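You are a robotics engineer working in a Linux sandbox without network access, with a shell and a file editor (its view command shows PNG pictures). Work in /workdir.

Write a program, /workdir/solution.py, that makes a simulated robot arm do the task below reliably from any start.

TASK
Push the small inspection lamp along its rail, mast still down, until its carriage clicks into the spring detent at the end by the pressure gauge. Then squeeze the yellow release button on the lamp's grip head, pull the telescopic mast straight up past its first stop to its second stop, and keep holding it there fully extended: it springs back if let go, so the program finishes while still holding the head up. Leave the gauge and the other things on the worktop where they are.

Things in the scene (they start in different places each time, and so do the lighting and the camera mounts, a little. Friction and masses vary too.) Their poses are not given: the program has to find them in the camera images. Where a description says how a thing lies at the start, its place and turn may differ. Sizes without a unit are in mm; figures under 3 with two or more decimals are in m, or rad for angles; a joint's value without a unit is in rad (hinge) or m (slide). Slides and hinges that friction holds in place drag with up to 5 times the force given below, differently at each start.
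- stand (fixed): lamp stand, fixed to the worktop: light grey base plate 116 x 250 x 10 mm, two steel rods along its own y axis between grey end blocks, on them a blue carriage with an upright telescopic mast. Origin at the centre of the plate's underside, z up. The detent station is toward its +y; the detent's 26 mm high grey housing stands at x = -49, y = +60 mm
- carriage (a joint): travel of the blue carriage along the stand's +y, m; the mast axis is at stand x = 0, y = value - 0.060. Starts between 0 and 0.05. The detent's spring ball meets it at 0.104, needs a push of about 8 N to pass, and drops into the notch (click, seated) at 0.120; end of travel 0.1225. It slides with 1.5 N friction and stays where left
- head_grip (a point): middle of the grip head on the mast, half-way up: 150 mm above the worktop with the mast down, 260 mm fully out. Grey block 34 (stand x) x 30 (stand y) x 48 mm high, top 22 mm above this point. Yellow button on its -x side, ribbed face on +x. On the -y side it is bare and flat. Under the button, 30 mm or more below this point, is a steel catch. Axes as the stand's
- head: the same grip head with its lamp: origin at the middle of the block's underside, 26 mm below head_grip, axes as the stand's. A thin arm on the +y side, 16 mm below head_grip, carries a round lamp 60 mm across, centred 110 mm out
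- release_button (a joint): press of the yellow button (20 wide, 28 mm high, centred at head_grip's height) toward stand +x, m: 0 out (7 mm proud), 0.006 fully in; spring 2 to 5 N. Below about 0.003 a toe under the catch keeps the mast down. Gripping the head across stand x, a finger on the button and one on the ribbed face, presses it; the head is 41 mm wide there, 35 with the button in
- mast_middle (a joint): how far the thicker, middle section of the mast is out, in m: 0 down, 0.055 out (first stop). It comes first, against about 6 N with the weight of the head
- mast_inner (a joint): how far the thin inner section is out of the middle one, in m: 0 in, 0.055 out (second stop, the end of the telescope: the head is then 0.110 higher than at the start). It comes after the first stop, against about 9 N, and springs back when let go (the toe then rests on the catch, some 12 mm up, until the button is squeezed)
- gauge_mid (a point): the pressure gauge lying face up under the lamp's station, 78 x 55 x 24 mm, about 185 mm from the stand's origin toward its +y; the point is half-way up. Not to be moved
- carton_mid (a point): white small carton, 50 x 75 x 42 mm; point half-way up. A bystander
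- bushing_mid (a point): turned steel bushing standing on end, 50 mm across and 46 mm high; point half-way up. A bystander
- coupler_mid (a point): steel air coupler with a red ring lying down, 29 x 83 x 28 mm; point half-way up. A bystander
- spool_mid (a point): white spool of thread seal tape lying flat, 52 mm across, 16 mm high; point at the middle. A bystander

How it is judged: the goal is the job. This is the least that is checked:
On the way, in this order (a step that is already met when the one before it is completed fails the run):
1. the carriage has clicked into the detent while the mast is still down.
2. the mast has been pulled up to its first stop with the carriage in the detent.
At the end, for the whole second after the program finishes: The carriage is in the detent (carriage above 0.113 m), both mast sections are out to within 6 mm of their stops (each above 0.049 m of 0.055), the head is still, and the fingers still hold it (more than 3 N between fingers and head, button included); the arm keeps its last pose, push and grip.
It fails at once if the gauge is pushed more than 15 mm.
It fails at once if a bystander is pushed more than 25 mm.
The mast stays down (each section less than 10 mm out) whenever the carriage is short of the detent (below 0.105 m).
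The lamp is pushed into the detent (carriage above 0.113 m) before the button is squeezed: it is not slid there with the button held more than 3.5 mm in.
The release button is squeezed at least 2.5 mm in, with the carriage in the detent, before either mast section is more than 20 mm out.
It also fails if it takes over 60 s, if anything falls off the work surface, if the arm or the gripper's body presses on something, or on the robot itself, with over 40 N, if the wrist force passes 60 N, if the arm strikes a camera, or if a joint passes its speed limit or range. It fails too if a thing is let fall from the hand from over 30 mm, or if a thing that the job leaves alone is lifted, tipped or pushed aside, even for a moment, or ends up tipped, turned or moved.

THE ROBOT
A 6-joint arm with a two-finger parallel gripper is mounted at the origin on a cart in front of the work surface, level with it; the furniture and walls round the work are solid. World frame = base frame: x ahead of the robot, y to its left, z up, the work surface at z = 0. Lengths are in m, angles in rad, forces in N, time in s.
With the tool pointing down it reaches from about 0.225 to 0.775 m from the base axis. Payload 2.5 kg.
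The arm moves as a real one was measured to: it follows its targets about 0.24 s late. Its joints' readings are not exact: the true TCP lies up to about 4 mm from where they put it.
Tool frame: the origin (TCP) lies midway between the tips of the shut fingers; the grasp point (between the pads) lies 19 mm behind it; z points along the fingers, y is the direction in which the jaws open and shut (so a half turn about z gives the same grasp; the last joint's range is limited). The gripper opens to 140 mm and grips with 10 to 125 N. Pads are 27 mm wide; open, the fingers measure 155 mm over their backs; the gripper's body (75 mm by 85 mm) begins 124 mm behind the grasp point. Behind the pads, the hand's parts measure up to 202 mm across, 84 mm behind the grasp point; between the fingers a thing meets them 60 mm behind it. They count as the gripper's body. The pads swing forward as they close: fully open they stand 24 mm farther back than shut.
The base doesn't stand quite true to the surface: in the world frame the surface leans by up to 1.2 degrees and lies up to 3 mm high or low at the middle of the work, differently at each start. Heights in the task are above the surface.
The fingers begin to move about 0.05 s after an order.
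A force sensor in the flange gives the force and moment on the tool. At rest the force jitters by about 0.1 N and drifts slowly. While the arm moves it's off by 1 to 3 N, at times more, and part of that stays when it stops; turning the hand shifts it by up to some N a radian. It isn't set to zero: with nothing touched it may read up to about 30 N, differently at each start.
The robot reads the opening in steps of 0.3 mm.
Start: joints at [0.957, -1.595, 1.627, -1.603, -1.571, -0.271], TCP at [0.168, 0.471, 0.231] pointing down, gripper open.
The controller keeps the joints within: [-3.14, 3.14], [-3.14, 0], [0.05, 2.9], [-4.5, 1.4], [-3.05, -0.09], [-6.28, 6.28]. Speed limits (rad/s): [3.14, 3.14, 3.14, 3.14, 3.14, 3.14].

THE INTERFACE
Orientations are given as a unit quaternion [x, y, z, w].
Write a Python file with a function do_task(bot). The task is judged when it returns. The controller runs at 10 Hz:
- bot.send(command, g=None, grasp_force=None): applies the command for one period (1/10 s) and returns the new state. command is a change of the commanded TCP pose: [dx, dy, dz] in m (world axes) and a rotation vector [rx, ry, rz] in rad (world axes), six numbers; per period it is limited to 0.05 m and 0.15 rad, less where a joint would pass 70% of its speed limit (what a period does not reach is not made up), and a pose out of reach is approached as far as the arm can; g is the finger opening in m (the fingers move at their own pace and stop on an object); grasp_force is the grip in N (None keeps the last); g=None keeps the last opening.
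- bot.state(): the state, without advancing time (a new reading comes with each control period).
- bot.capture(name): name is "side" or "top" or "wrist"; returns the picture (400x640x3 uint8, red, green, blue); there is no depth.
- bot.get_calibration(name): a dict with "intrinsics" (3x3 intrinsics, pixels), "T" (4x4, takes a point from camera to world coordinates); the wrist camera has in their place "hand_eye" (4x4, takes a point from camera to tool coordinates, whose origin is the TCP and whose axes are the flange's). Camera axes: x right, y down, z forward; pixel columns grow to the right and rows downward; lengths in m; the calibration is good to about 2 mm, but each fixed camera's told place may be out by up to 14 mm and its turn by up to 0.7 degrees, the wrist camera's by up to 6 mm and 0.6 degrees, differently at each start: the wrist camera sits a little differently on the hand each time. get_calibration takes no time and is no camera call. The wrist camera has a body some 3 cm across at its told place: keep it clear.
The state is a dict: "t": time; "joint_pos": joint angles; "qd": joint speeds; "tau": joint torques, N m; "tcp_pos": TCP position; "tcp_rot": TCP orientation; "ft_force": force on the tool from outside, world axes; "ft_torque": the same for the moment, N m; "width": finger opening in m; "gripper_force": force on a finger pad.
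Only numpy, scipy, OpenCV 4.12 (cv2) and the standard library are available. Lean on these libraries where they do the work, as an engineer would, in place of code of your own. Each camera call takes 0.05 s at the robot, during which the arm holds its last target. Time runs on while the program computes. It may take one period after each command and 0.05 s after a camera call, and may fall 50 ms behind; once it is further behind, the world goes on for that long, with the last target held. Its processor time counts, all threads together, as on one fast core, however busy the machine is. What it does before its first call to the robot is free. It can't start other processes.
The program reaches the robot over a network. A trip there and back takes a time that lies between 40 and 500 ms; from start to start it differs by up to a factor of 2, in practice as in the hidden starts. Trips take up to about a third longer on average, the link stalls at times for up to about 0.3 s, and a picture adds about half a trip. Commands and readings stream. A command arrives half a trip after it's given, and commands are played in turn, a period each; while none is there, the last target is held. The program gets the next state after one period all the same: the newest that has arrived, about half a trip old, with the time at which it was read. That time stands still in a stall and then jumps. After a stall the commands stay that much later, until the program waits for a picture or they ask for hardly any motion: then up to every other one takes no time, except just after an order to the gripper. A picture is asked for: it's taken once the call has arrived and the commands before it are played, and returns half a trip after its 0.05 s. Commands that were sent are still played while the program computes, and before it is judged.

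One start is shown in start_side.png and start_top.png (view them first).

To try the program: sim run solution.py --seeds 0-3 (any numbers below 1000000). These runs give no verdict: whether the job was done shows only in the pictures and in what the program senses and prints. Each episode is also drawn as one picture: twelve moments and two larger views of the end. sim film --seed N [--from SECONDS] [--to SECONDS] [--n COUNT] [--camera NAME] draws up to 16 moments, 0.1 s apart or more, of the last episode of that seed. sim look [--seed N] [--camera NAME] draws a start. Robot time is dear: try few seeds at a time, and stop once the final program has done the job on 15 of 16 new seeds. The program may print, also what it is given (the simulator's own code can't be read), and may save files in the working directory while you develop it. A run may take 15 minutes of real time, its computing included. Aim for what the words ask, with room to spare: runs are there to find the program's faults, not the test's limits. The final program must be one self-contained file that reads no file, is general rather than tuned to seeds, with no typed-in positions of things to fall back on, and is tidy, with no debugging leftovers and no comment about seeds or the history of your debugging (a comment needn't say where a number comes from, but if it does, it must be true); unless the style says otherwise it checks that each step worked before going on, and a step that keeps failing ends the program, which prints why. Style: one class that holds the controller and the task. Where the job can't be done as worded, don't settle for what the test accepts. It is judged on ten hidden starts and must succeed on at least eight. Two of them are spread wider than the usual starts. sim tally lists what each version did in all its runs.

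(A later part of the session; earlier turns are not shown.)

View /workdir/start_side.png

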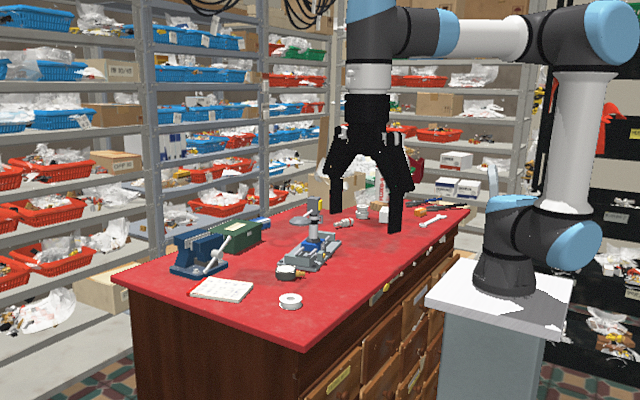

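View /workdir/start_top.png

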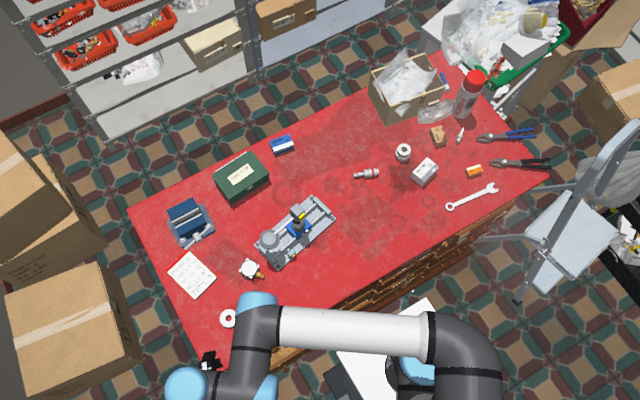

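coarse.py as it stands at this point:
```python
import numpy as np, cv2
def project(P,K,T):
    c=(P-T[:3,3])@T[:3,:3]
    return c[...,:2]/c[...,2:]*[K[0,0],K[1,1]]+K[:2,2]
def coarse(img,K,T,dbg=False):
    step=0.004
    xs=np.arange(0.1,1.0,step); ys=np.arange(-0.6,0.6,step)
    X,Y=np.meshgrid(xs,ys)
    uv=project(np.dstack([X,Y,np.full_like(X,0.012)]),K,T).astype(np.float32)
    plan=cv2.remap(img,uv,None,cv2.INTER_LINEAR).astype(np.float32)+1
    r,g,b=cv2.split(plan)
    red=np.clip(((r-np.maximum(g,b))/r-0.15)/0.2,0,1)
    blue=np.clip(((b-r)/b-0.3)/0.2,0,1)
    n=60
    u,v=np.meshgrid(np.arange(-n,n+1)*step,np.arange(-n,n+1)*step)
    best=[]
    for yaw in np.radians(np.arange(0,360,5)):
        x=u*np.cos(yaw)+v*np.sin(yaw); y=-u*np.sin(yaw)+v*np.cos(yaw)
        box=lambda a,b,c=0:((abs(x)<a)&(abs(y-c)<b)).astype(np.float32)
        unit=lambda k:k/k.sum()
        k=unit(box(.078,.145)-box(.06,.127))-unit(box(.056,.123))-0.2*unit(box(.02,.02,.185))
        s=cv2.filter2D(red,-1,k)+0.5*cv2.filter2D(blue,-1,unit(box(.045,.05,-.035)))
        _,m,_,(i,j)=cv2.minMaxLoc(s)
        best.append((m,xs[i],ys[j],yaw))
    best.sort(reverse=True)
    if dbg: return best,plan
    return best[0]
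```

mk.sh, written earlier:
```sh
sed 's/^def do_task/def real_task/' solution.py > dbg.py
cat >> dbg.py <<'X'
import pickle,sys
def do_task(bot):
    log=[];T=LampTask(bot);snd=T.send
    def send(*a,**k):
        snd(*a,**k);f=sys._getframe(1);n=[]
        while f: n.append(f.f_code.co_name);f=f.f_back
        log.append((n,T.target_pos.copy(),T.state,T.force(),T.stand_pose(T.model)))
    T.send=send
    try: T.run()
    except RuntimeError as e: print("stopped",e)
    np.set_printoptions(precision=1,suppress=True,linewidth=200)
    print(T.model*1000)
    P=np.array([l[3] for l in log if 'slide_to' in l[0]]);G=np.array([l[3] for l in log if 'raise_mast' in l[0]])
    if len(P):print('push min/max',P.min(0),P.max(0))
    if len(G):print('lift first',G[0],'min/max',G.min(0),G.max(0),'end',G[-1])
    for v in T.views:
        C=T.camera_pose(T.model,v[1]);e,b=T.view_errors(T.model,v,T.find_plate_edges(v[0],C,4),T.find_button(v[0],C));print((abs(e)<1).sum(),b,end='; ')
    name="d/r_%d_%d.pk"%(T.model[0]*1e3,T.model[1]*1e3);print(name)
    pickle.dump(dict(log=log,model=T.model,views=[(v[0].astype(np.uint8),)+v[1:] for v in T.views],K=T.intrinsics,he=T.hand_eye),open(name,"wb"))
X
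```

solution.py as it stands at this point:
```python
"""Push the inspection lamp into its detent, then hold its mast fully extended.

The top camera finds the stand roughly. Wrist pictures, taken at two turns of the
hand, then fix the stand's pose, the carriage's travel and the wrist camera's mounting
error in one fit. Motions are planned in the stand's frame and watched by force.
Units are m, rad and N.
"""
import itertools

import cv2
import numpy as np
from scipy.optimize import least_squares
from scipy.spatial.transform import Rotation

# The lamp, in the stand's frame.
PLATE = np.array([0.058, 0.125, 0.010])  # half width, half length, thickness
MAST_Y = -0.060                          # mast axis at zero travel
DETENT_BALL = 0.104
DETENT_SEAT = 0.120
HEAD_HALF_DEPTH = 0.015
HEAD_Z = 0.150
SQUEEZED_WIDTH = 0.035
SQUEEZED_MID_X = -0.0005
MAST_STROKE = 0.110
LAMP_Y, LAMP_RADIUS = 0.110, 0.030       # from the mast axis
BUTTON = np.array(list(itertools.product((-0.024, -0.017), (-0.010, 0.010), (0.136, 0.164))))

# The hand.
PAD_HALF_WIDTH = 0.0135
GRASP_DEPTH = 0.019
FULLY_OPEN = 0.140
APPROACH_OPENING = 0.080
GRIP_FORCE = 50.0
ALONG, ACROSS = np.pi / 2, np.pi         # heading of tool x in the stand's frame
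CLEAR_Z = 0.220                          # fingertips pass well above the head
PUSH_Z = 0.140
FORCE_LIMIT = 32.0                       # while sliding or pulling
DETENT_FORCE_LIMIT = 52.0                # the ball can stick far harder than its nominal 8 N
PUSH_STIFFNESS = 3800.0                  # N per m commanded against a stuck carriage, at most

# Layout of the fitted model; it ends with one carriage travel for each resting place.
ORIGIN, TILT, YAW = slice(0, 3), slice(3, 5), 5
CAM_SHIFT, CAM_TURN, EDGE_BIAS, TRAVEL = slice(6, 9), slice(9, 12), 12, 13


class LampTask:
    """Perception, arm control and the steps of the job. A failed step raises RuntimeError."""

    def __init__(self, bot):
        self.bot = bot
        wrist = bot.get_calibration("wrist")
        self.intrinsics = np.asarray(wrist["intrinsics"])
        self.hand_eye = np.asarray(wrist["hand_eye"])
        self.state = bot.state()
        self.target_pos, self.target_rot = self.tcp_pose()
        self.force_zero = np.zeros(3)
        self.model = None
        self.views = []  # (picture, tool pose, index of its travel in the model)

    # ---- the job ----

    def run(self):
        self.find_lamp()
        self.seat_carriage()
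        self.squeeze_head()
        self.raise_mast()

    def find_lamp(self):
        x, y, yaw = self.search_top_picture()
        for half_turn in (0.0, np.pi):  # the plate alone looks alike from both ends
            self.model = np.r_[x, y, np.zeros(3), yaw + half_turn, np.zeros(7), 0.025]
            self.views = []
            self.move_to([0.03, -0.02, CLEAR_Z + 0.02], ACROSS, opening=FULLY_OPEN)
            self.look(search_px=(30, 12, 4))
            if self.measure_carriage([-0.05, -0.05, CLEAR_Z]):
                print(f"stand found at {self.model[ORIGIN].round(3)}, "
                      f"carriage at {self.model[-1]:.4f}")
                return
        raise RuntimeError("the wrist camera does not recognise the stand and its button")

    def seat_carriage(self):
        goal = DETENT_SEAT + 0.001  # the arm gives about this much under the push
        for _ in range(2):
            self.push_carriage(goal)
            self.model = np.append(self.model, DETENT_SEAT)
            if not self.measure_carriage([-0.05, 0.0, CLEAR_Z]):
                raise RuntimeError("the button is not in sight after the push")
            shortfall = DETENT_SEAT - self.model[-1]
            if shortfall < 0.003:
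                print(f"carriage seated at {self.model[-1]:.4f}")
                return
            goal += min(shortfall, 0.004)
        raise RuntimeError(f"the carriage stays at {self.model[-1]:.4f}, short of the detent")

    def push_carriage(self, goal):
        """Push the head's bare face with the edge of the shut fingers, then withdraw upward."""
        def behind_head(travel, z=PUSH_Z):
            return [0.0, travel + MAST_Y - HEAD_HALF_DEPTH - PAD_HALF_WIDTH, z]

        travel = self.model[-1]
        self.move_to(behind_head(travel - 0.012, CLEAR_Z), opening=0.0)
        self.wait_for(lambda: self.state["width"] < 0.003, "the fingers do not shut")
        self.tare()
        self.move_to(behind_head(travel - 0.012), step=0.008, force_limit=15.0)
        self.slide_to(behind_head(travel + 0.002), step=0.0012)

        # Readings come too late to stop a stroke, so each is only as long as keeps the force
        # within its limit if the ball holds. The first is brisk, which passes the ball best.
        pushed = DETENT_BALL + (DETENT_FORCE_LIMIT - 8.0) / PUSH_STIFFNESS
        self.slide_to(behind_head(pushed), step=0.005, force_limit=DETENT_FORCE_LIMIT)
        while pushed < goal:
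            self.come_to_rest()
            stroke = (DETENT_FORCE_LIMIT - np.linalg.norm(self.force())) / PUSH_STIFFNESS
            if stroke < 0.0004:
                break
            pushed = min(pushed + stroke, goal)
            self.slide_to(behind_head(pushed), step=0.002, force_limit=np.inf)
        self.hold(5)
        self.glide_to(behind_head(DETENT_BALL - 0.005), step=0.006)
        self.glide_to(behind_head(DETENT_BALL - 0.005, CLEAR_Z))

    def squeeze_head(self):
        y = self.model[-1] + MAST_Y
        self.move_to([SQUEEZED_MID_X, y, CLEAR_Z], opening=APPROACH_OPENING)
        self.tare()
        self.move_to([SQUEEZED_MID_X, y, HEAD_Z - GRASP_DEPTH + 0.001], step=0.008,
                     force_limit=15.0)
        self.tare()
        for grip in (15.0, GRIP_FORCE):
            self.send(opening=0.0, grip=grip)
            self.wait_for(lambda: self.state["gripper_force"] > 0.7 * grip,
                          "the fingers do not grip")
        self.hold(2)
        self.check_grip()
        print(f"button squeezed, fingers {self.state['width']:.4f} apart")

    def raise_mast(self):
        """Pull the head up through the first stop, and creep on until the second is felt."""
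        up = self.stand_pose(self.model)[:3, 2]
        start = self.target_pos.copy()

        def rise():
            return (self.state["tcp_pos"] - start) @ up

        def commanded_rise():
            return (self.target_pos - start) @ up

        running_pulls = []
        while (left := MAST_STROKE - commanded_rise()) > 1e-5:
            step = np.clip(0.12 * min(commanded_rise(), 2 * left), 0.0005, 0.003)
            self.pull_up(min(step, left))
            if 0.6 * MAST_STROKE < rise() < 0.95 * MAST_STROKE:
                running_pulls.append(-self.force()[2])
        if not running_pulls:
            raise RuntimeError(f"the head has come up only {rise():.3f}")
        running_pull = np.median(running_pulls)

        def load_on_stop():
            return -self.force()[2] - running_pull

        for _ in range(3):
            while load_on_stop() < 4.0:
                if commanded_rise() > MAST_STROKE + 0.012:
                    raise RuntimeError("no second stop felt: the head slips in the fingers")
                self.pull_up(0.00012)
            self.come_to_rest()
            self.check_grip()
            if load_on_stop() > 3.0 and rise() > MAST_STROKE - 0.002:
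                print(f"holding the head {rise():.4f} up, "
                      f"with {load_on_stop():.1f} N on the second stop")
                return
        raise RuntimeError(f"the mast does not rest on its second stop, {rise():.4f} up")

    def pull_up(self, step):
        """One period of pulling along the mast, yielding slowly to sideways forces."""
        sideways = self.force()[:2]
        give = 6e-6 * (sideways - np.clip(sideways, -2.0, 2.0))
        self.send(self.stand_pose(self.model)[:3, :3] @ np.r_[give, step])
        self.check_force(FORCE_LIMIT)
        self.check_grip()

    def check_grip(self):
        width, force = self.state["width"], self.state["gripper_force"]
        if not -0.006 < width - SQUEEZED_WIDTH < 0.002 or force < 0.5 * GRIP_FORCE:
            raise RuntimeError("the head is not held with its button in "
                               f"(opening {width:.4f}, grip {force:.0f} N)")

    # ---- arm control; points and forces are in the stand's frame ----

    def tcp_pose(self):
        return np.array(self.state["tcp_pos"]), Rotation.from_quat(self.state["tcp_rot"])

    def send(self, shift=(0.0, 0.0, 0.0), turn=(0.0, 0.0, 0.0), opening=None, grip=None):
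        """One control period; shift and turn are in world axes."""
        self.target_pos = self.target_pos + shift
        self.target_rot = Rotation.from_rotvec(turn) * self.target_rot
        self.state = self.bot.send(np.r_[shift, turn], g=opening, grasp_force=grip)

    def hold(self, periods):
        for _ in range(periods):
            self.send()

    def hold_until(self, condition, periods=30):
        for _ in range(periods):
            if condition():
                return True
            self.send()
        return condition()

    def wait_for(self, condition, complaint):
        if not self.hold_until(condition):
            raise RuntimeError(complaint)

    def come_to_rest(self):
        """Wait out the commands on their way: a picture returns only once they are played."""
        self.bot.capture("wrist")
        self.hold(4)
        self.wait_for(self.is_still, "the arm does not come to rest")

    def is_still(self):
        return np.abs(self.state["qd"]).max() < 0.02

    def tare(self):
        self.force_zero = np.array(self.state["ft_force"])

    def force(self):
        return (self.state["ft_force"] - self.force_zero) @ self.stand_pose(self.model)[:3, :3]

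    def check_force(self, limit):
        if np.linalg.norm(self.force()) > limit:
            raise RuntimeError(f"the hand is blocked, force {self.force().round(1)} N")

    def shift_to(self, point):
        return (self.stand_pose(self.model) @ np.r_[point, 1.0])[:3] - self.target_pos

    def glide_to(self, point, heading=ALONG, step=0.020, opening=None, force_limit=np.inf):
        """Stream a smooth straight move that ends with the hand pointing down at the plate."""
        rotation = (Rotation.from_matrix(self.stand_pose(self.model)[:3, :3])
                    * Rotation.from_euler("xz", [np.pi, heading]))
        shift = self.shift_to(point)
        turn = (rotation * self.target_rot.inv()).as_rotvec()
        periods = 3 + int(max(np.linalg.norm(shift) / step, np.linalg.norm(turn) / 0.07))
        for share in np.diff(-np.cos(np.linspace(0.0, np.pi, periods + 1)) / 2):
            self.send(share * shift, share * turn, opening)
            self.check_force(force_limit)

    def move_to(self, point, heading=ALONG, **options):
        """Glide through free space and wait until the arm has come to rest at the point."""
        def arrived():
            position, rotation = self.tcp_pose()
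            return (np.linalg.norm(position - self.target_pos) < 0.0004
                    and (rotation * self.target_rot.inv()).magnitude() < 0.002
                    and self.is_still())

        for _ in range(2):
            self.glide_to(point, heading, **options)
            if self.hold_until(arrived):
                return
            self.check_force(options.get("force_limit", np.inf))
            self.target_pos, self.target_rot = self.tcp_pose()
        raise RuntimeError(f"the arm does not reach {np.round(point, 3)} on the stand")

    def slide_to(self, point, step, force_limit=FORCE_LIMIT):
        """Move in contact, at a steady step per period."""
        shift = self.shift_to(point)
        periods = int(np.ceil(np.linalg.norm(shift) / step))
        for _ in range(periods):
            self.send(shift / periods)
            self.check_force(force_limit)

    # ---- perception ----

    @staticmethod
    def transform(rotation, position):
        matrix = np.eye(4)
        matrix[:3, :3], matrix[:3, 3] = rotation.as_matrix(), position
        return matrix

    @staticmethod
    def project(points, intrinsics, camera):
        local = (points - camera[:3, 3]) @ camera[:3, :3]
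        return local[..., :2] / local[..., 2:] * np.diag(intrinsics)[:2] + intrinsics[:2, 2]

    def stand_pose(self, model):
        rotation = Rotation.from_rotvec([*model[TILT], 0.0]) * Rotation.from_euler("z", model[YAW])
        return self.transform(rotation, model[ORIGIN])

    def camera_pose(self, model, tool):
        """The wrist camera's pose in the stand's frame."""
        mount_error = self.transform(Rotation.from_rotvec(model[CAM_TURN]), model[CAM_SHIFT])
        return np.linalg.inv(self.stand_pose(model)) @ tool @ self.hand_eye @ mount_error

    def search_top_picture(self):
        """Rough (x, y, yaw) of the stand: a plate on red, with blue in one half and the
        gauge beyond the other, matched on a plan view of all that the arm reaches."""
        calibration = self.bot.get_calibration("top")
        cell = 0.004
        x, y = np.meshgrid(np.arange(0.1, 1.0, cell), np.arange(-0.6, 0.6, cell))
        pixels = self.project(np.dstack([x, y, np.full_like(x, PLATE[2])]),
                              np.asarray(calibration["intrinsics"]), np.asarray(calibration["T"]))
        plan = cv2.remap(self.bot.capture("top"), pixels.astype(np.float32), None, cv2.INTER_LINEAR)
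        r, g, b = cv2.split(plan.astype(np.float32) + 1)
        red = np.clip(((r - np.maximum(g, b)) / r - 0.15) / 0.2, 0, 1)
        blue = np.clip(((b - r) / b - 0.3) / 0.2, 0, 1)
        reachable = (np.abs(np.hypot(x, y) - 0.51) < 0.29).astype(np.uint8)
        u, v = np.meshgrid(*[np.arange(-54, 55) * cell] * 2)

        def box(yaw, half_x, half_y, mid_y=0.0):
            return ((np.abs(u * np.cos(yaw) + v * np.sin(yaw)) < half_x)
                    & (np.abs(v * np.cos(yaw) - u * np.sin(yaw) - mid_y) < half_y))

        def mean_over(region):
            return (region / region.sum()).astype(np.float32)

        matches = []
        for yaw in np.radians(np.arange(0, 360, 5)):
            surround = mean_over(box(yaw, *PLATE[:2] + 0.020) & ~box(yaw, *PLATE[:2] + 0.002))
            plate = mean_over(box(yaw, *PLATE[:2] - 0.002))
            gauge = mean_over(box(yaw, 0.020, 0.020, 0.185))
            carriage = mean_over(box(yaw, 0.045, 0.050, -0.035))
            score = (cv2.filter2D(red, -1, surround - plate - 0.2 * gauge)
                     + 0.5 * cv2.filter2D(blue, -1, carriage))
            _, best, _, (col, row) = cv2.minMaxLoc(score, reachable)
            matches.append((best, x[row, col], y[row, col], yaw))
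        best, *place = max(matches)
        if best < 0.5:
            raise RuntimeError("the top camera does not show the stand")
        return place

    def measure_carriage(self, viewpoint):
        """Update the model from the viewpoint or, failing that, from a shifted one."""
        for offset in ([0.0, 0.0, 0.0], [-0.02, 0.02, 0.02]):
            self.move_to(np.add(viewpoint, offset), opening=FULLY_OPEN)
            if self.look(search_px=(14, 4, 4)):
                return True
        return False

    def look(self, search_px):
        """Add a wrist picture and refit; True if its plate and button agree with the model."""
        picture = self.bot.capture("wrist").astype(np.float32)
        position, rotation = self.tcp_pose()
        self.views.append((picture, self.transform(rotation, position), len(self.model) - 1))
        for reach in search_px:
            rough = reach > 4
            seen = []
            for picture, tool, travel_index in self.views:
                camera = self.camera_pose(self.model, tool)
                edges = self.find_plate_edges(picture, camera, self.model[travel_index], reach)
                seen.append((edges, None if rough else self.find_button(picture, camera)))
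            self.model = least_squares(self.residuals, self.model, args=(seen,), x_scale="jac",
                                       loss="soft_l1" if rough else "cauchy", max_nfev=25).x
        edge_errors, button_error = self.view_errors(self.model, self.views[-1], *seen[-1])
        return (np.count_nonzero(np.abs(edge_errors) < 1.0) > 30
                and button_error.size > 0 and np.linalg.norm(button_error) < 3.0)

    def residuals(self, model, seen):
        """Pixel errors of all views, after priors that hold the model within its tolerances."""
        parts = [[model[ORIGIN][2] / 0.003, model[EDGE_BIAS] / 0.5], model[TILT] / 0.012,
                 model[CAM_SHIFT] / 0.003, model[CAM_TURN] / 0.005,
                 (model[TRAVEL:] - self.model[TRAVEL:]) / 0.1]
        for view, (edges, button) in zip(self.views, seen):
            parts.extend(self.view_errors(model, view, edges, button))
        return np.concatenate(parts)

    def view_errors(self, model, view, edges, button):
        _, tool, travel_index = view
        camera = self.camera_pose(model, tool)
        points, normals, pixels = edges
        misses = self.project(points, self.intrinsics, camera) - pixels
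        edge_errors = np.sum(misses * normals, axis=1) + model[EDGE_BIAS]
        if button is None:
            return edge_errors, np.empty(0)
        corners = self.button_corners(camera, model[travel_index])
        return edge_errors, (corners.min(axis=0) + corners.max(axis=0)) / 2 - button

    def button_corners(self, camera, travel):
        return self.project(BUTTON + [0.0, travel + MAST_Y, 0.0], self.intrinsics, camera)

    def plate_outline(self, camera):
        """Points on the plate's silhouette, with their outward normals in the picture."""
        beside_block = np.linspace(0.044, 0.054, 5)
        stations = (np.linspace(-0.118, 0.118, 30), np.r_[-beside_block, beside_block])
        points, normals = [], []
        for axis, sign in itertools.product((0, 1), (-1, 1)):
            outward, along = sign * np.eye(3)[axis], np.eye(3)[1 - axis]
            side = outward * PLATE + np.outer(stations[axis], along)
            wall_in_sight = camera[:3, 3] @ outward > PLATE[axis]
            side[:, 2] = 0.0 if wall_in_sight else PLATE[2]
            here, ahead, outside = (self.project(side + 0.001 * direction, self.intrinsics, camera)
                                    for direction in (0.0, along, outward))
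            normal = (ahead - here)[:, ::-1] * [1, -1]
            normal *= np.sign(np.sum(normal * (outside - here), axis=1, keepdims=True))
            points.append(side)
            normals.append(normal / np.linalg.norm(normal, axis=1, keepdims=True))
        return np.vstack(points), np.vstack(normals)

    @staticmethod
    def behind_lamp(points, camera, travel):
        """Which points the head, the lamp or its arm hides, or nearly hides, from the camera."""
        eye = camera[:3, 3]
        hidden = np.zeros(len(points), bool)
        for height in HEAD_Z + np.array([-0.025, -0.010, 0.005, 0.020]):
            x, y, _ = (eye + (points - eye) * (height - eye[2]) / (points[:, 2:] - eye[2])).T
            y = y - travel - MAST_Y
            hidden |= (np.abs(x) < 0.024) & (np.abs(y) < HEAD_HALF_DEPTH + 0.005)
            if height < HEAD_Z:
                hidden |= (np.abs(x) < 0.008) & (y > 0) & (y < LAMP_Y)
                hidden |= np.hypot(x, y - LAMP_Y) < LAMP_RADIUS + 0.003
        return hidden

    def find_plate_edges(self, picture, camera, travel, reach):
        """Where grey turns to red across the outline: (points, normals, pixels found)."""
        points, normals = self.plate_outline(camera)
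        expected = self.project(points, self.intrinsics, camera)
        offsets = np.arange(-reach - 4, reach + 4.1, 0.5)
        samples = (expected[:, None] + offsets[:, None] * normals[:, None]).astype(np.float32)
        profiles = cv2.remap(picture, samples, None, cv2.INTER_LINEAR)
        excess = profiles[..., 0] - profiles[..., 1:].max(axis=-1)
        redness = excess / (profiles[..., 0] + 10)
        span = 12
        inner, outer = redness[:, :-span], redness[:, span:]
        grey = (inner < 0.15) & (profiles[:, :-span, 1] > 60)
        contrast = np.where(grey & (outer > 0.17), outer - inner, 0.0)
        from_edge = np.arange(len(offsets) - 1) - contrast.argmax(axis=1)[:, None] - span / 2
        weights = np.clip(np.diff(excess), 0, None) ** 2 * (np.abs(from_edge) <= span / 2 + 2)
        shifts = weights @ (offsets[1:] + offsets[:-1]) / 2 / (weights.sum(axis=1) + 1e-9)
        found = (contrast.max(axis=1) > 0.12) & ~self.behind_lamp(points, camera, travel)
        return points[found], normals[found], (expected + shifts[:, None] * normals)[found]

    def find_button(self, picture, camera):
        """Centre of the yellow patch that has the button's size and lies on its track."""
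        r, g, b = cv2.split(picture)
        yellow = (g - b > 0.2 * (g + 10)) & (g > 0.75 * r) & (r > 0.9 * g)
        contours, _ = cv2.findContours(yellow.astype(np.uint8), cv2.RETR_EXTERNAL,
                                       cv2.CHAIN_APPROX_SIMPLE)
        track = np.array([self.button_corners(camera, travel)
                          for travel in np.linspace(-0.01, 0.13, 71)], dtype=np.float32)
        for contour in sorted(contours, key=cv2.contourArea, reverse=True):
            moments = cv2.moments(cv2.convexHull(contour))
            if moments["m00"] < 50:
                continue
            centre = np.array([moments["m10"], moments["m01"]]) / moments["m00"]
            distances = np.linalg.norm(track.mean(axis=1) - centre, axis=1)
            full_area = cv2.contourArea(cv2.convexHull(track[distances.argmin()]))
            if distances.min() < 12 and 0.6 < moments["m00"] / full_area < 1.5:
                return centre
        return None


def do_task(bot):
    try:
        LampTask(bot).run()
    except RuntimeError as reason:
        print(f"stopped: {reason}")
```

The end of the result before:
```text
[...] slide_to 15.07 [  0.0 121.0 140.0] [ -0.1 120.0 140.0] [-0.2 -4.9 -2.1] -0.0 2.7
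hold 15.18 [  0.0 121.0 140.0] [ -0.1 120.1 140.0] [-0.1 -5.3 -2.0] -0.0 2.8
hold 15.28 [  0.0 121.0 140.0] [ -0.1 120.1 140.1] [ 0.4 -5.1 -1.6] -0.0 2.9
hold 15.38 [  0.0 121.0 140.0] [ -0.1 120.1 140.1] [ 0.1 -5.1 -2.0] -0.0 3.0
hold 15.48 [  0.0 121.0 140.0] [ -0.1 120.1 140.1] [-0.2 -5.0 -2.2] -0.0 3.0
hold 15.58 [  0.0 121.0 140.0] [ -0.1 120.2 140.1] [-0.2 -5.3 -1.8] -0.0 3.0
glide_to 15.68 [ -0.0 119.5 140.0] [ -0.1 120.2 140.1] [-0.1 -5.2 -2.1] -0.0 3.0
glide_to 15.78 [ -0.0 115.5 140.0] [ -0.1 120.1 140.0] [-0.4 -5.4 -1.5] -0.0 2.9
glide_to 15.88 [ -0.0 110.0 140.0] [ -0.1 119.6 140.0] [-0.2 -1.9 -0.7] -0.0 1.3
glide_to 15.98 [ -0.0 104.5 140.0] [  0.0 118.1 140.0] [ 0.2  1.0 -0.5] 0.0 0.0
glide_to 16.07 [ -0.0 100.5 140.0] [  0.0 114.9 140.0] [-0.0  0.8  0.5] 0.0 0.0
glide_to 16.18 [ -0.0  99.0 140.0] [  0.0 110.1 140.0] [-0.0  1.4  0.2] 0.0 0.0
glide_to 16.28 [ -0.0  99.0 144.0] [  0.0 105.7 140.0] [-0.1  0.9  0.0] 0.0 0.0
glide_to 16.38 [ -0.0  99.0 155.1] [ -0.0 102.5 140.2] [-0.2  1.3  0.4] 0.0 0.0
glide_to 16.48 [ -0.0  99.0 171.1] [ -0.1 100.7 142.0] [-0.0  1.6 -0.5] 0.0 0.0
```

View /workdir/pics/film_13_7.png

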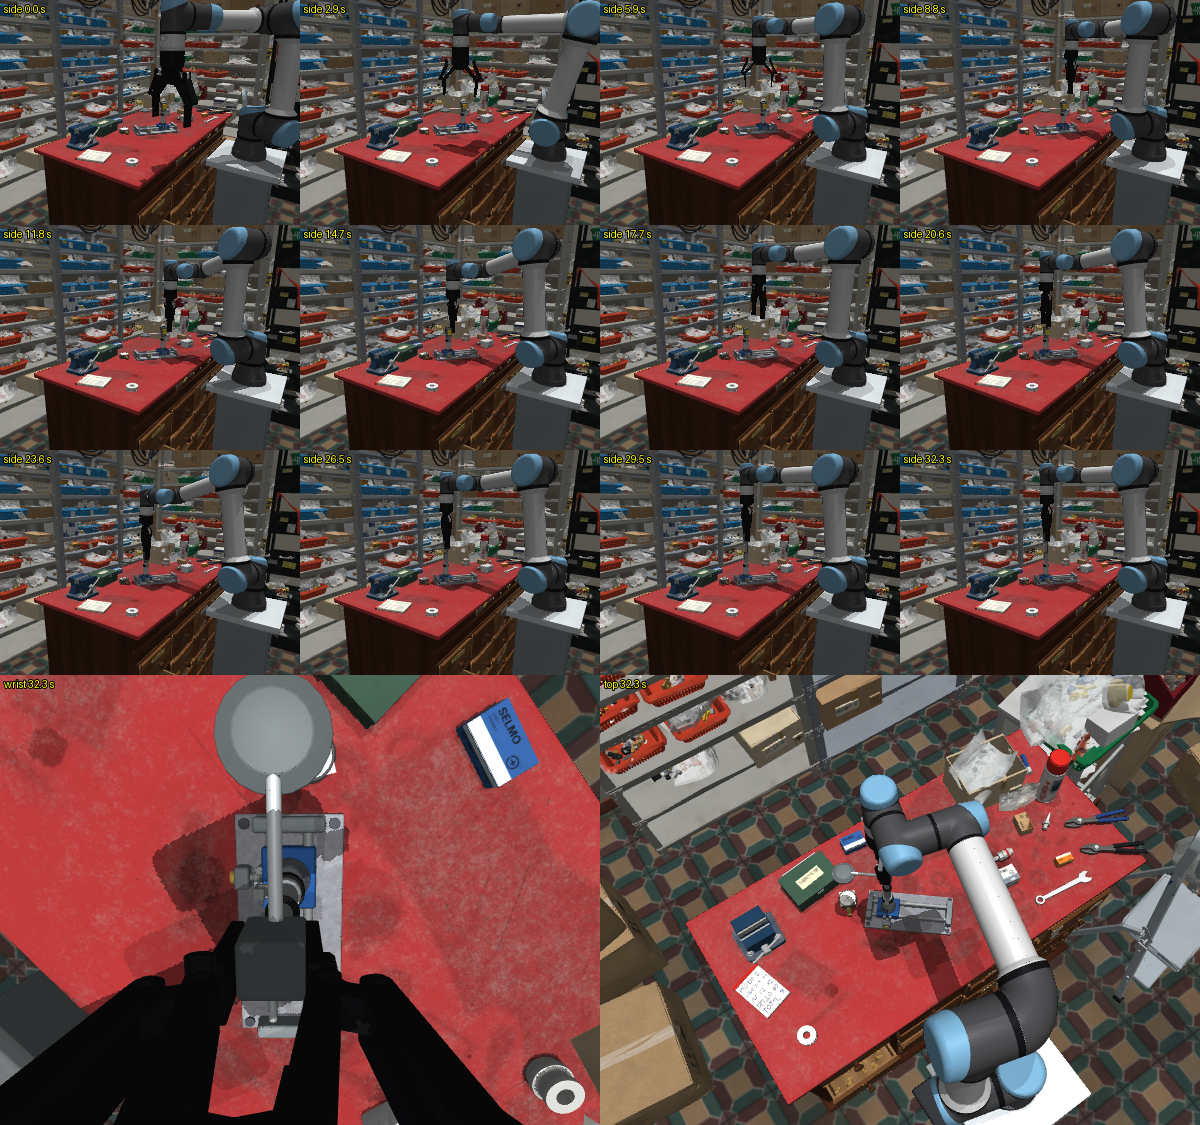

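```bash
cd /workdir; python - <<'E'
s=open('solution.py').read()
def rep(a,b):
    global s
    assert s.count(a)==1,a
    s=s.replace(a,b)
rep("""PUSH_STIFFNESS = 3800.0                  # N per m commanded against a stuck carriage, at most
""","""PUSH_STIFFNESS = 4500.0                  # N per m commanded against a stuck carriage, set high
SIDE_STIFFNESS = 20000.0                 # the same across the rail
""")
rep("""within its limit if the ball holds. The first is brisk, which passes the ball best.""","""within its limit if the ball holds. Between strokes the hand yields across the rail.""")
rep("""step=0.005, force_limit=DETENT_FORCE_LIMIT)
""","""step=0.004, force_limit=DETENT_FORCE_LIMIT)
        give = np.zeros(3)
""")
rep("""            self.slide_to(behind_head(pushed), step=0.002""","""            give += self.force() * [1, 0, 1] / SIDE_STIFFNESS
            self.slide_to(behind_head(pushed) + give, step=0.002""")
open('solution.py','w').write(s)
E
sim run solution.py --seeds 100-107
```

```text
seed 100: ran (32.87 s, 0.47 s of it while the program computed)
  peaks (forces smoothed over 0.04 s; joint_speed as a share of its limit): {'wrist_N': 36.45, 'joint_speed': 0.39}
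  printed:
    stand found at [ 0.501  0.008 -0.001], carriage at 0.0491
    carriage seated at 0.1214
    button squeezed, fingers 0.0328 apart
    holding the head 0.1110 up, with 8.2 N on the second stop
seed 101: ran (33.72 s, 0.42 s of it while the program computed)
  peaks (forces smoothed over 0.04 s; joint_speed as a share of its limit): {'wrist_N': 42.17, 'joint_speed': 0.53}
  printed:
    stand found at [ 0.534 -0.047 -0.   ], carriage at 0.0160
    carriage seated at 0.1203
    button squeezed, fingers 0.0328 apart
    holding the head 0.1111 up, with 9.3 N on the second stop
seed 102: ran (33.93 s, 0.53 s of it while the program computed)
  peaks (forces smoothed over 0.04 s; joint_speed as a share of its limit): {'wrist_N': 36.55, 'joint_speed': 0.47}
  printed:
    stand found at [ 0.547  0.087 -0.007], carriage at 0.0337
    carriage seated at 0.1216
    button squeezed, fingers 0.0330 apart
    holding the head 0.1110 up, with 9.0 N on the second stop
seed 103: ran (33.85 s, 0.41 s of it while the program computed)
  peaks (forces smoothed over 0.04 s; joint_speed as a share of its limit): {'wrist_N': 41.4, 'joint_speed': 0.47}
  printed:
    stand found at [ 0.543 -0.126 -0.001], carriage at 0.0428
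    carriage seated at 0.1194
    button squeezed, fingers 0.0328 apart
    holding the head 0.1110 up, with 8.3 N on the second stop
seed 104: ran (32.99 s, 0.45 s of it while the program computed)
  peaks (forces smoothed over 0.04 s; joint_speed as a share of its limit): {'wrist_N': 39.3, 'joint_speed': 0.47}
  printed:
    stand found at [ 0.52   0.027 -0.   ], carriage at 0.0182
    carriage seated at 0.1207
    button squeezed, fingers 0.0328 apart
    holding the head 0.1110 up, with 8.1 N on the second stop
seed 105: ran (34.13 s, 0.38 s of it while the program computed)
  peaks (forces smoothed over 0.04 s; joint_speed as a share of its limit): {'wrist_N': 39.4, 'joint_speed': 0.45}
  printed:
    stand found at [0.595 0.049 0.001], carriage at 0.0197
    carriage seated at 0.1201
    button squeezed, fingers 0.0328 apart
    holding the head 0.1111 up, with 8.4 N on the second stop
seed 106: ran (32.52 s, 0.44 s of it while the program computed)
  peaks (forces smoothed over 0.04 s; joint_speed as a share of its limit): {'wrist_N': 40.92, 'joint_speed': 0.47}
  printed:
    stand found at [ 0.518 -0.015  0.   ], carriage at 0.0489
    carriage seated at 0.1202
    button squeezed, fingers 0.0328 apart
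    holding the head 0.1110 up, with 7.9 N on the second stop
seed 107: ran (33.23 s, 0.51 s of it while the program computed)
  peaks (forces smoothed over 0.04 s; joint_speed as a share of its limit): {'wrist_N': 39.04, 'joint_speed': 0.5}
  printed:
    stand found at [ 0.45  -0.061 -0.001], carriage at 0.0252
    carriage seated at 0.1221
    button squeezed, fingers 0.0328 apart
    holding the head 0.1110 up, with 8.4 N on the second stop
seed 100 drawn, picture: /workdir/pics/film_21_100.png
seed 101 drawn, picture: /workdir/pics/film_21_101.png
seed 102 drawn, picture: /workdir/pics/film_21_102.png
seed 103 drawn, picture: /workdir/pics/film_21_103.png
seed 104 drawn, picture: /workdir/pics/film_21_104.png
seed 105 drawn, picture: /workdir/pics/film_21_105.png
seed 106 drawn, picture: /workdir/pics/film_21_106.png
seed 107 drawn, picture: /workdir/pics/film_21_107.png
8 run
```

```bash
cd /workdir; sim run solution.py --seeds 108-115 | grep -v drawn; python - <<'E'
import cv2,numpy as np,glob
F=sorted(glob.glob('pics/film_*_1[01][0-9].png'),key=lambda f:f[-7:]);print(len(F))
I=[cv2.resize(cv2.imread(f)[675:],(800,300),interpolation=cv2.INTER_AREA) for f in F]
for k in (0,1): cv2.imwrite(f'm{k}.png',np.vstack([np.hstack(I[i:i+2]) for i in range(8*k,8*k+8,2)]))
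E
```

```bash
cd /workdir; python - <<'E'
import subprocess,pickle,cv2,numpy as np
from coarse import coarse
_,c,_,_=pickle.load(open('d/p0.pk','rb'))
for s in range(200,224):
    f=subprocess.run(['sim','look','--seed',str(s),'--camera','top'],capture_output=True,text=True).stdout.split()[-1]
    b,_=coarse(cv2.imread(f)[...,::-1].copy(),c['intrinsics'],c['T'],True)
    print(s,np.round(b[0],2),'flip %.2f'%[x for x in b if np.cos(x[3]-b[0][3])<0][0][0],'elsewhere %.2f'%[x for x in b if np.hypot(x[1]-b[0][1],x[2]-b[0][2])>.1][0][0])
E
```

View /workdir/m0.png

View /workdir/m1.png

```text
seed 108: ran (33.05 s, 0.42 s of it while the program computed)
  peaks (forces smoothed over 0.04 s; joint_speed as a share of its limit): {'wrist_N': 38.89, 'joint_speed': 0.46}
  printed:
    stand found at [ 0.473 -0.093 -0.001], carriage at 0.0101
    carriage seated at 0.1200
    button squeezed, fingers 0.0328 apart
    holding the head 0.1110 up, with 8.1 N on the second stop
seed 109: ran (33.05 s, 0.42 s of it while the program computed)
  peaks (forces smoothed over 0.04 s; joint_speed as a share of its limit): {'wrist_N': 37.5, 'joint_speed': 0.5}
  printed:
    stand found at [0.465 0.001 0.001], carriage at 0.0304
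    carriage seated at 0.1218
    button squeezed, fingers 0.0328 apart
    holding the head 0.1110 up, with 9.8 N on the second stop
seed 110: ran (33.86 s, 0.42 s of it while the program computed)
  peaks (forces smoothed over 0.04 s; joint_speed as a share of its limit): {'wrist_N': 39.65, 'joint_speed': 0.49}
  printed:
    stand found at [ 0.51  -0.154 -0.   ], carriage at 0.0122
    carriage seated at 0.1199
    button squeezed, fingers 0.0328 apart
    holding the head 0.1110 up, with 8.2 N on the second stop
seed 111: ran (33.79 s, 0.42 s of it while the program computed)
  peaks (forces smoothed over 0.04 s; joint_speed as a share of its limit): {'wrist_N': 37.71, 'joint_speed': 0.44}
  printed:
    stand found at [ 0.61  -0.17   0.002], carriage at 0.0381
    carriage seated at 0.1196
    button squeezed, fingers 0.0328 apart
    holding the head 0.1110 up, with 6.6 N on the second stop
seed 112: ran (34.08 s, 0.48 s of it while the program computed)
  peaks (forces smoothed over 0.04 s; joint_speed as a share of its limit): {'wrist_N': 36.8, 'joint_speed': 0.41}
  printed:
    stand found at [ 0.548  0.017 -0.001], carriage at 0.0041
    carriage seated at 0.1206
    button squeezed, fingers 0.0328 apart
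    holding the head 0.1111 up, with 7.1 N on the second stop
seed 113: ran (33.8 s, 0.49 s of it while the program computed)
  peaks (forces smoothed over 0.04 s; joint_speed as a share of its limit): {'wrist_N': 36.59, 'joint_speed': 0.49}
  printed:
    stand found at [ 0.553 -0.124  0.001], carriage at 0.0219
    carriage seated at 0.1210
    button squeezed, fingers 0.0328 apart
    holding the head 0.1111 up, with 7.8 N on the second stop
seed 114: ran (33.39 s, 0.48 s of it while the program computed)
  peaks (forces smoothed over 0.04 s; joint_speed as a share of its limit): {'wrist_N': 41.31, 'joint_speed': 0.42}
  printed:
    stand found at [ 0.595 -0.131 -0.002], carriage at 0.0308
    carriage seated at 0.1190
    button squeezed, fingers 0.0328 apart
    holding the head 0.1110 up, with 7.3 N on the second stop
seed 115: ran (33.84 s, 0.49 s of it while the program computed)
  peaks (forces smoothed over 0.04 s; joint_speed as a share of its limit): {'wrist_N': 38.25, 'joint_speed': 0.5}
  printed:
    stand found at [ 0.486 -0.028 -0.005], carriage at 0.0003
    carriage seated at 0.1210
    button squeezed, fingers 0.0330 apart
    holding the head 0.1110 up, with 8.6 N on the second stop
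8 run
16
```

```text
200 [1.02 0.47 0.12 0.17] flip 0.81 elsewhere 0.72
201 [ 0.94  0.52 -0.12  5.85] flip 0.77 elsewhere 0.71
202 [ 1.05  0.43 -0.09  0.35] flip 0.79 elsewhere 0.72
203 [ 0.93  0.6  -0.1   0.  ] flip 0.67 elsewhere 0.72
204 [1.   0.48 0.13 0.  ] flip 0.74 elsewhere 0.72
205 [ 0.98  0.49 -0.2   5.93] flip 0.74 elsewhere 0.74
206 [0.95 0.56 0.06 6.11] flip 0.72 elsewhere 0.51
207 [1.04 0.41 0.04 0.26] flip 0.83 elsewhere 0.70
208 [ 0.96  0.57 -0.08  5.85] flip 0.77 elsewhere 0.71
209 [ 0.91  0.52 -0.04  5.85] flip 0.68 elsewhere 0.65
210 [ 0.99  0.44 -0.03  6.02] flip 0.72 elsewhere 0.71
211 [0.98 0.58 0.05 0.52] flip 0.79 elsewhere 0.71
212 [ 0.97  0.5  -0.09  0.09] flip 0.74 elsewhere 0.57
213 [0.93 0.53 0.   6.2 ] flip 0.72 elsewhere 0.57
214 [0.97 0.56 0.03 0.61] flip 0.79 elsewhere 0.55
215 [ 1.05  0.5  -0.16  0.26] flip 0.89 elsewhere 0.72
216 [ 0.95  0.48 -0.04  5.85] flip 0.77 elsewhere 0.72
217 [ 0.98  0.6  -0.06  0.17] flip 0.75 elsewhere 0.71
218 [1.06 0.5  0.01 0.44] flip 0.79 elsewhere 0.71
219 [0.86 0.47 0.04 0.87] flip 0.72 elsewhere 0.56
220 [ 0.96  0.48 -0.04  0.35] flip 0.77 elsewhere 0.56
221 [ 0.91  0.54 -0.04  6.02] flip 0.68 elsewhere 0.56
222 [1.   0.52 0.13 0.79] flip 0.81 elsewhere 0.51
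223 [ 0.99  0.5  -0.12  6.2 ] flip 0.78 elsewhere 0.70
```

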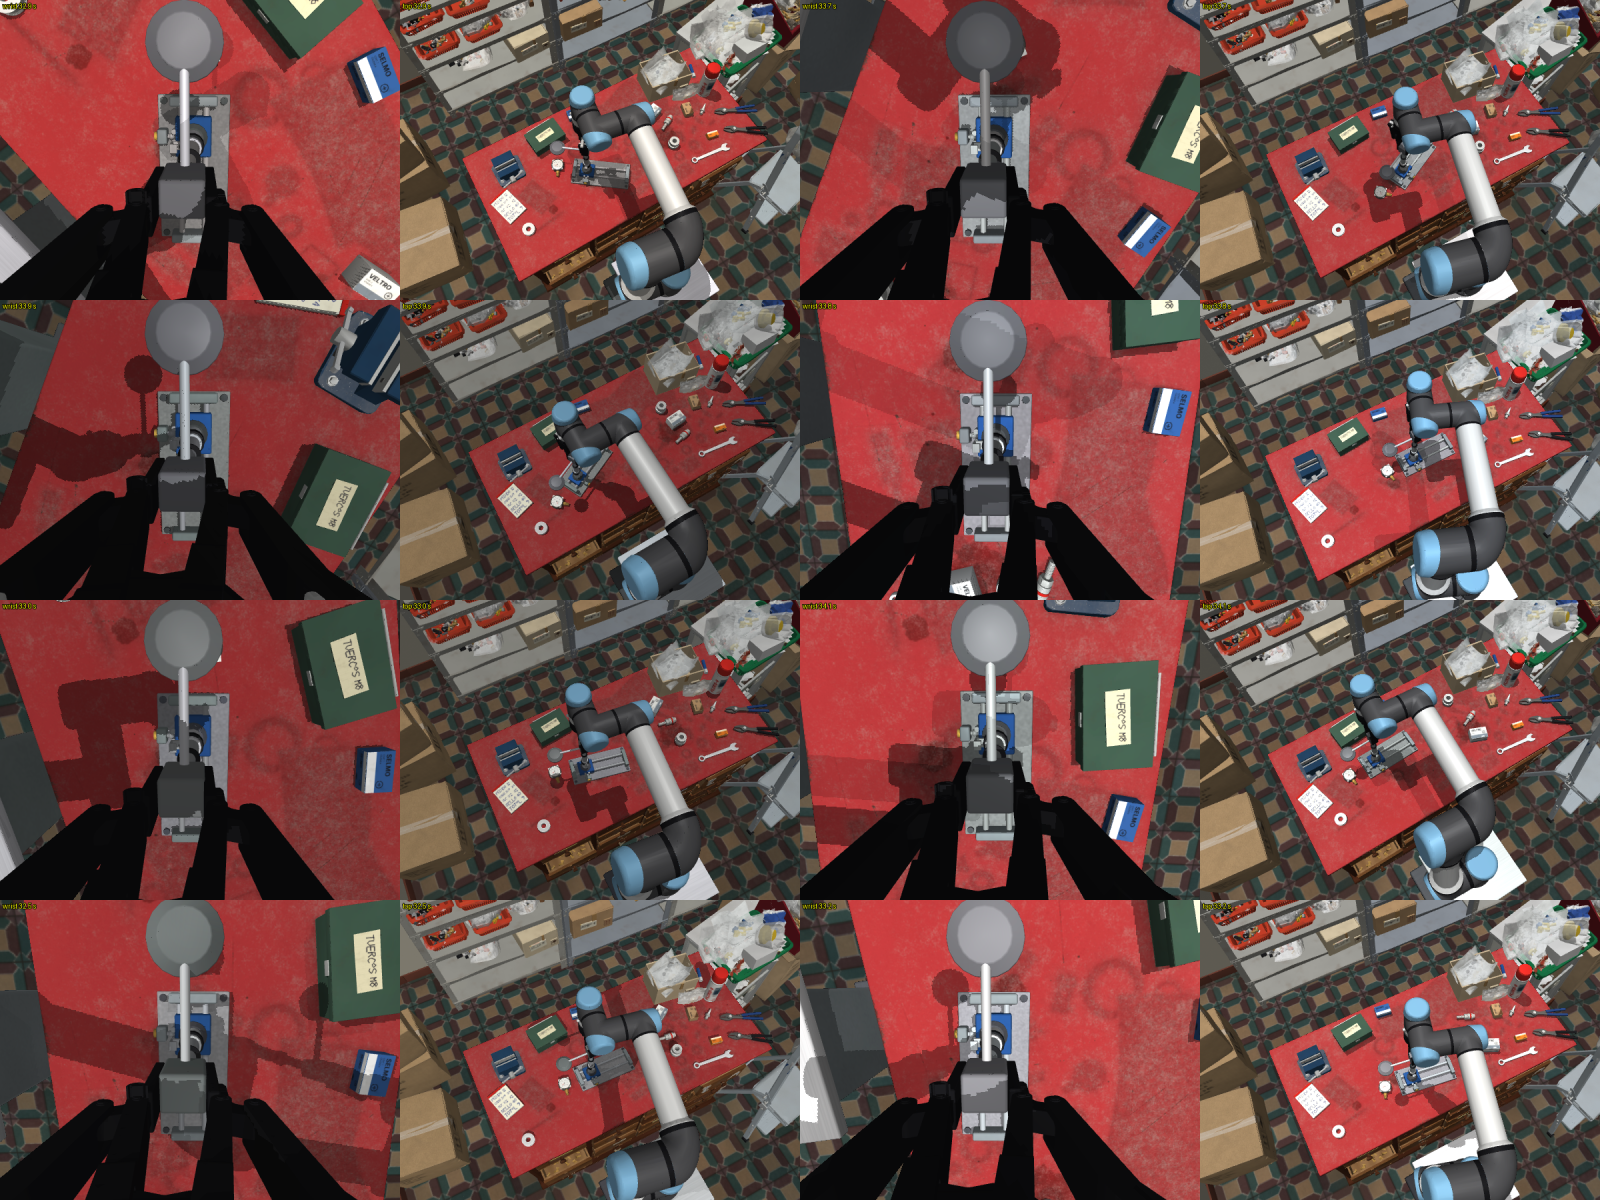

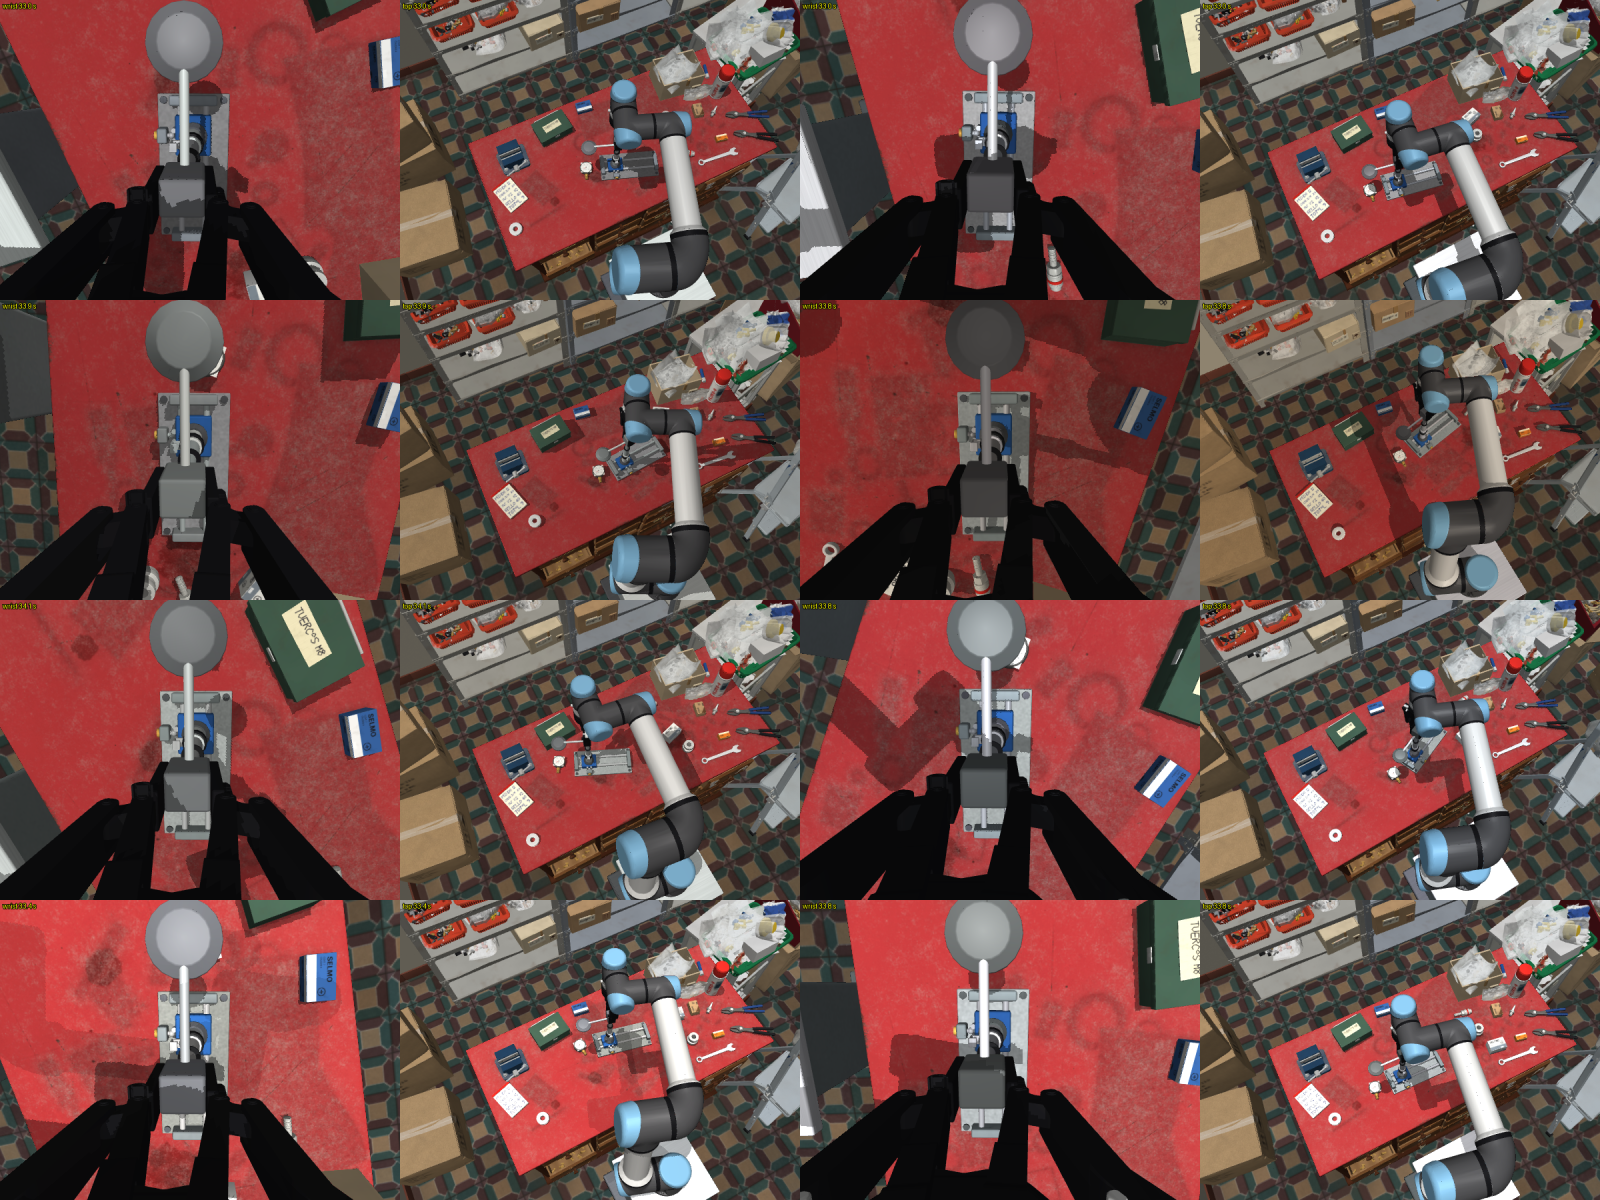

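```bash
cd /workdir; sim tally; sed -n 1,125p solution.py; grep -n -i "seed\|debug\|pickle\|open(" solution.py; rm -rf p0.py p1.py p2.py e_*.py t*.py vis.py coarse.py dbg.py mk.sh m*.png d __pycache__; ls
```

```text
version 1, p0.py: 1 runs, on seeds 1; peak wrist force 0 N, highest fall 0 mm, largest shift of a thing to be left alone 0 mm
version 2, p1.py: 1 runs, on seeds 1; peak wrist force 1 N, highest fall 0 mm, largest shift of a thing to be left alone 0 mm
version 3, p2.py: 1 runs, on seeds 2; peak wrist force 40 N, highest fall 0 mm, largest shift of a thing to be left alone 0 mm
version 4, dbg.py: 3 runs, on seeds 3-5; peak wrist force 40 N, highest fall 0 mm, largest shift of a thing to be left alone 0 mm
version 5, e_dwell.py: 1 runs, on seeds 5; peak wrist force 34 N, highest fall 0 mm, largest shift of a thing to be left alone 0 mm
version 6, e_fast.py: 1 runs, on seeds 5; peak wrist force 31 N, highest fall 0 mm, largest shift of a thing to be left alone 0 mm
version 7, dbg.py: 5 runs, on seeds 4-8; peak wrist force 45 N, highest fall 0 mm, largest shift of a thing to be left alone 0 mm
version 8, solution.py as it stands: 16 runs, on seeds 100-115; peak wrist force 42 N, highest fall 0 mm, largest shift of a thing to be left alone 0 mm
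"""Push the inspection lamp into its detent, then hold its mast fully extended.

The top camera finds the stand roughly. Wrist pictures, taken at two turns of the
hand, then fix the stand's pose, the carriage's travel and the wrist camera's mounting
error in one fit. Motions are planned in the stand's frame and watched by force.
Units are m, rad and N.
"""
import itertools

import cv2
import numpy as np
from scipy.optimize import least_squares
from scipy.spatial.transform import Rotation

# The lamp, in the stand's frame.
PLATE = np.array([0.058, 0.125, 0.010])  # half width, half length, thickness
MAST_Y = -0.060                          # mast axis at zero travel
DETENT_BALL = 0.104
DETENT_SEAT = 0.120
HEAD_HALF_DEPTH = 0.015
HEAD_Z = 0.150
SQUEEZED_WIDTH = 0.035
SQUEEZED_MID_X = -0.0005
MAST_STROKE = 0.110
LAMP_Y, LAMP_RADIUS = 0.110, 0.030       # from the mast axis
BUTTON = np.array(list(itertools.product((-0.024, -0.017), (-0.010, 0.010), (0.136, 0.164))))

# The hand.
PAD_HALF_WIDTH = 0.0135
GRASP_DEPTH = 0.019
FULLY_OPEN = 0.140
APPROACH_OPENING = 0.080
GRIP_FORCE = 50.0
ALONG, ACROSS = np.pi / 2, np.pi         # heading of tool x in the stand's frame
CLEAR_Z = 0.220                          # fingertips pass well above the head
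PUSH_Z = 0.140
FORCE_LIMIT = 32.0                       # while sliding or pulling
DETENT_FORCE_LIMIT = 52.0                # the ball can stick far harder than its nominal 8 N
PUSH_STIFFNESS = 4500.0                  # N per m commanded against a stuck carriage, set high
SIDE_STIFFNESS = 20000.0                 # the same across the rail

# Layout of the fitted model; it ends with one carriage travel for each resting place.
ORIGIN, TILT, YAW = slice(0, 3), slice(3, 5), 5
CAM_SHIFT, CAM_TURN, EDGE_BIAS, TRAVEL = slice(6, 9), slice(9, 12), 12, 13


class LampTask:
    """Perception, arm control and the steps of the job. A failed step raises RuntimeError."""

    def __init__(self, bot):
        self.bot = bot
        wrist = bot.get_calibration("wrist")
        self.intrinsics = np.asarray(wrist["intrinsics"])
        self.hand_eye = np.asarray(wrist["hand_eye"])
        self.state = bot.state()
        self.target_pos, self.target_rot = self.tcp_pose()
        self.force_zero = np.zeros(3)
        self.model = None
        self.views = []  # (picture, tool pose, index of its travel in the model)

    # ---- the job ----

    def run(self):
        self.find_lamp()
        self.seat_carriage()
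        self.squeeze_head()
        self.raise_mast()

    def find_lamp(self):
        x, y, yaw = self.search_top_picture()
        for half_turn in (0.0, np.pi):  # the plate alone looks alike from both ends
            self.model = np.r_[x, y, np.zeros(3), yaw + half_turn, np.zeros(7), 0.025]
            self.views = []
            self.move_to([0.03, -0.02, CLEAR_Z + 0.02], ACROSS, opening=FULLY_OPEN)
            self.look(search_px=(30, 12, 4))
            if self.measure_carriage([-0.05, -0.05, CLEAR_Z]):
                print(f"stand found at {self.model[ORIGIN].round(3)}, "
                      f"carriage at {self.model[-1]:.4f}")
                return
        raise RuntimeError("the wrist camera does not recognise the stand and its button")

    def seat_carriage(self):
        goal = DETENT_SEAT + 0.001  # the arm gives about this much under the push
        for _ in range(2):
            self.push_carriage(goal)
            self.model = np.append(self.model, DETENT_SEAT)
            if not self.measure_carriage([-0.05, 0.0, CLEAR_Z]):
                raise RuntimeError("the button is not in sight after the push")
            shortfall = DETENT_SEAT - self.model[-1]
            if shortfall < 0.003:
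                print(f"carriage seated at {self.model[-1]:.4f}")
                return
            goal += min(shortfall, 0.004)
        raise RuntimeError(f"the carriage stays at {self.model[-1]:.4f}, short of the detent")

    def push_carriage(self, goal):
        """Push the head's bare face with the edge of the shut fingers, then withdraw upward."""
        def behind_head(travel, z=PUSH_Z):
            return [0.0, travel + MAST_Y - HEAD_HALF_DEPTH - PAD_HALF_WIDTH, z]

        travel = self.model[-1]
        self.move_to(behind_head(travel - 0.012, CLEAR_Z), opening=0.0)
        self.wait_for(lambda: self.state["width"] < 0.003, "the fingers do not shut")
        self.tare()
        self.move_to(behind_head(travel - 0.012), step=0.008, force_limit=15.0)
        self.slide_to(behind_head(travel + 0.002), step=0.0012)

        # Readings come too late to stop a stroke, so each is only as long as keeps the force
        # within its limit if the ball holds. Between strokes the hand yields across the rail.
        pushed = DETENT_BALL + (DETENT_FORCE_LIMIT - 8.0) / PUSH_STIFFNESS
        self.slide_to(behind_head(pushed), step=0.004, force_limit=DETENT_FORCE_LIMIT)
        give = np.zeros(3)
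        while pushed < goal:
            self.come_to_rest()
            stroke = (DETENT_FORCE_LIMIT - np.linalg.norm(self.force())) / PUSH_STIFFNESS
            if stroke < 0.0004:
                break
            pushed = min(pushed + stroke, goal)
            give += self.force() * [1, 0, 1] / SIDE_STIFFNESS
            self.slide_to(behind_head(pushed) + give, step=0.002, force_limit=np.inf)
        self.hold(5)
        self.glide_to(behind_head(DETENT_BALL - 0.005), step=0.006)
        self.glide_to(behind_head(DETENT_BALL - 0.005, CLEAR_Z))

    def squeeze_head(self):
pics
solution.py
start_side.png
start_top.png
```

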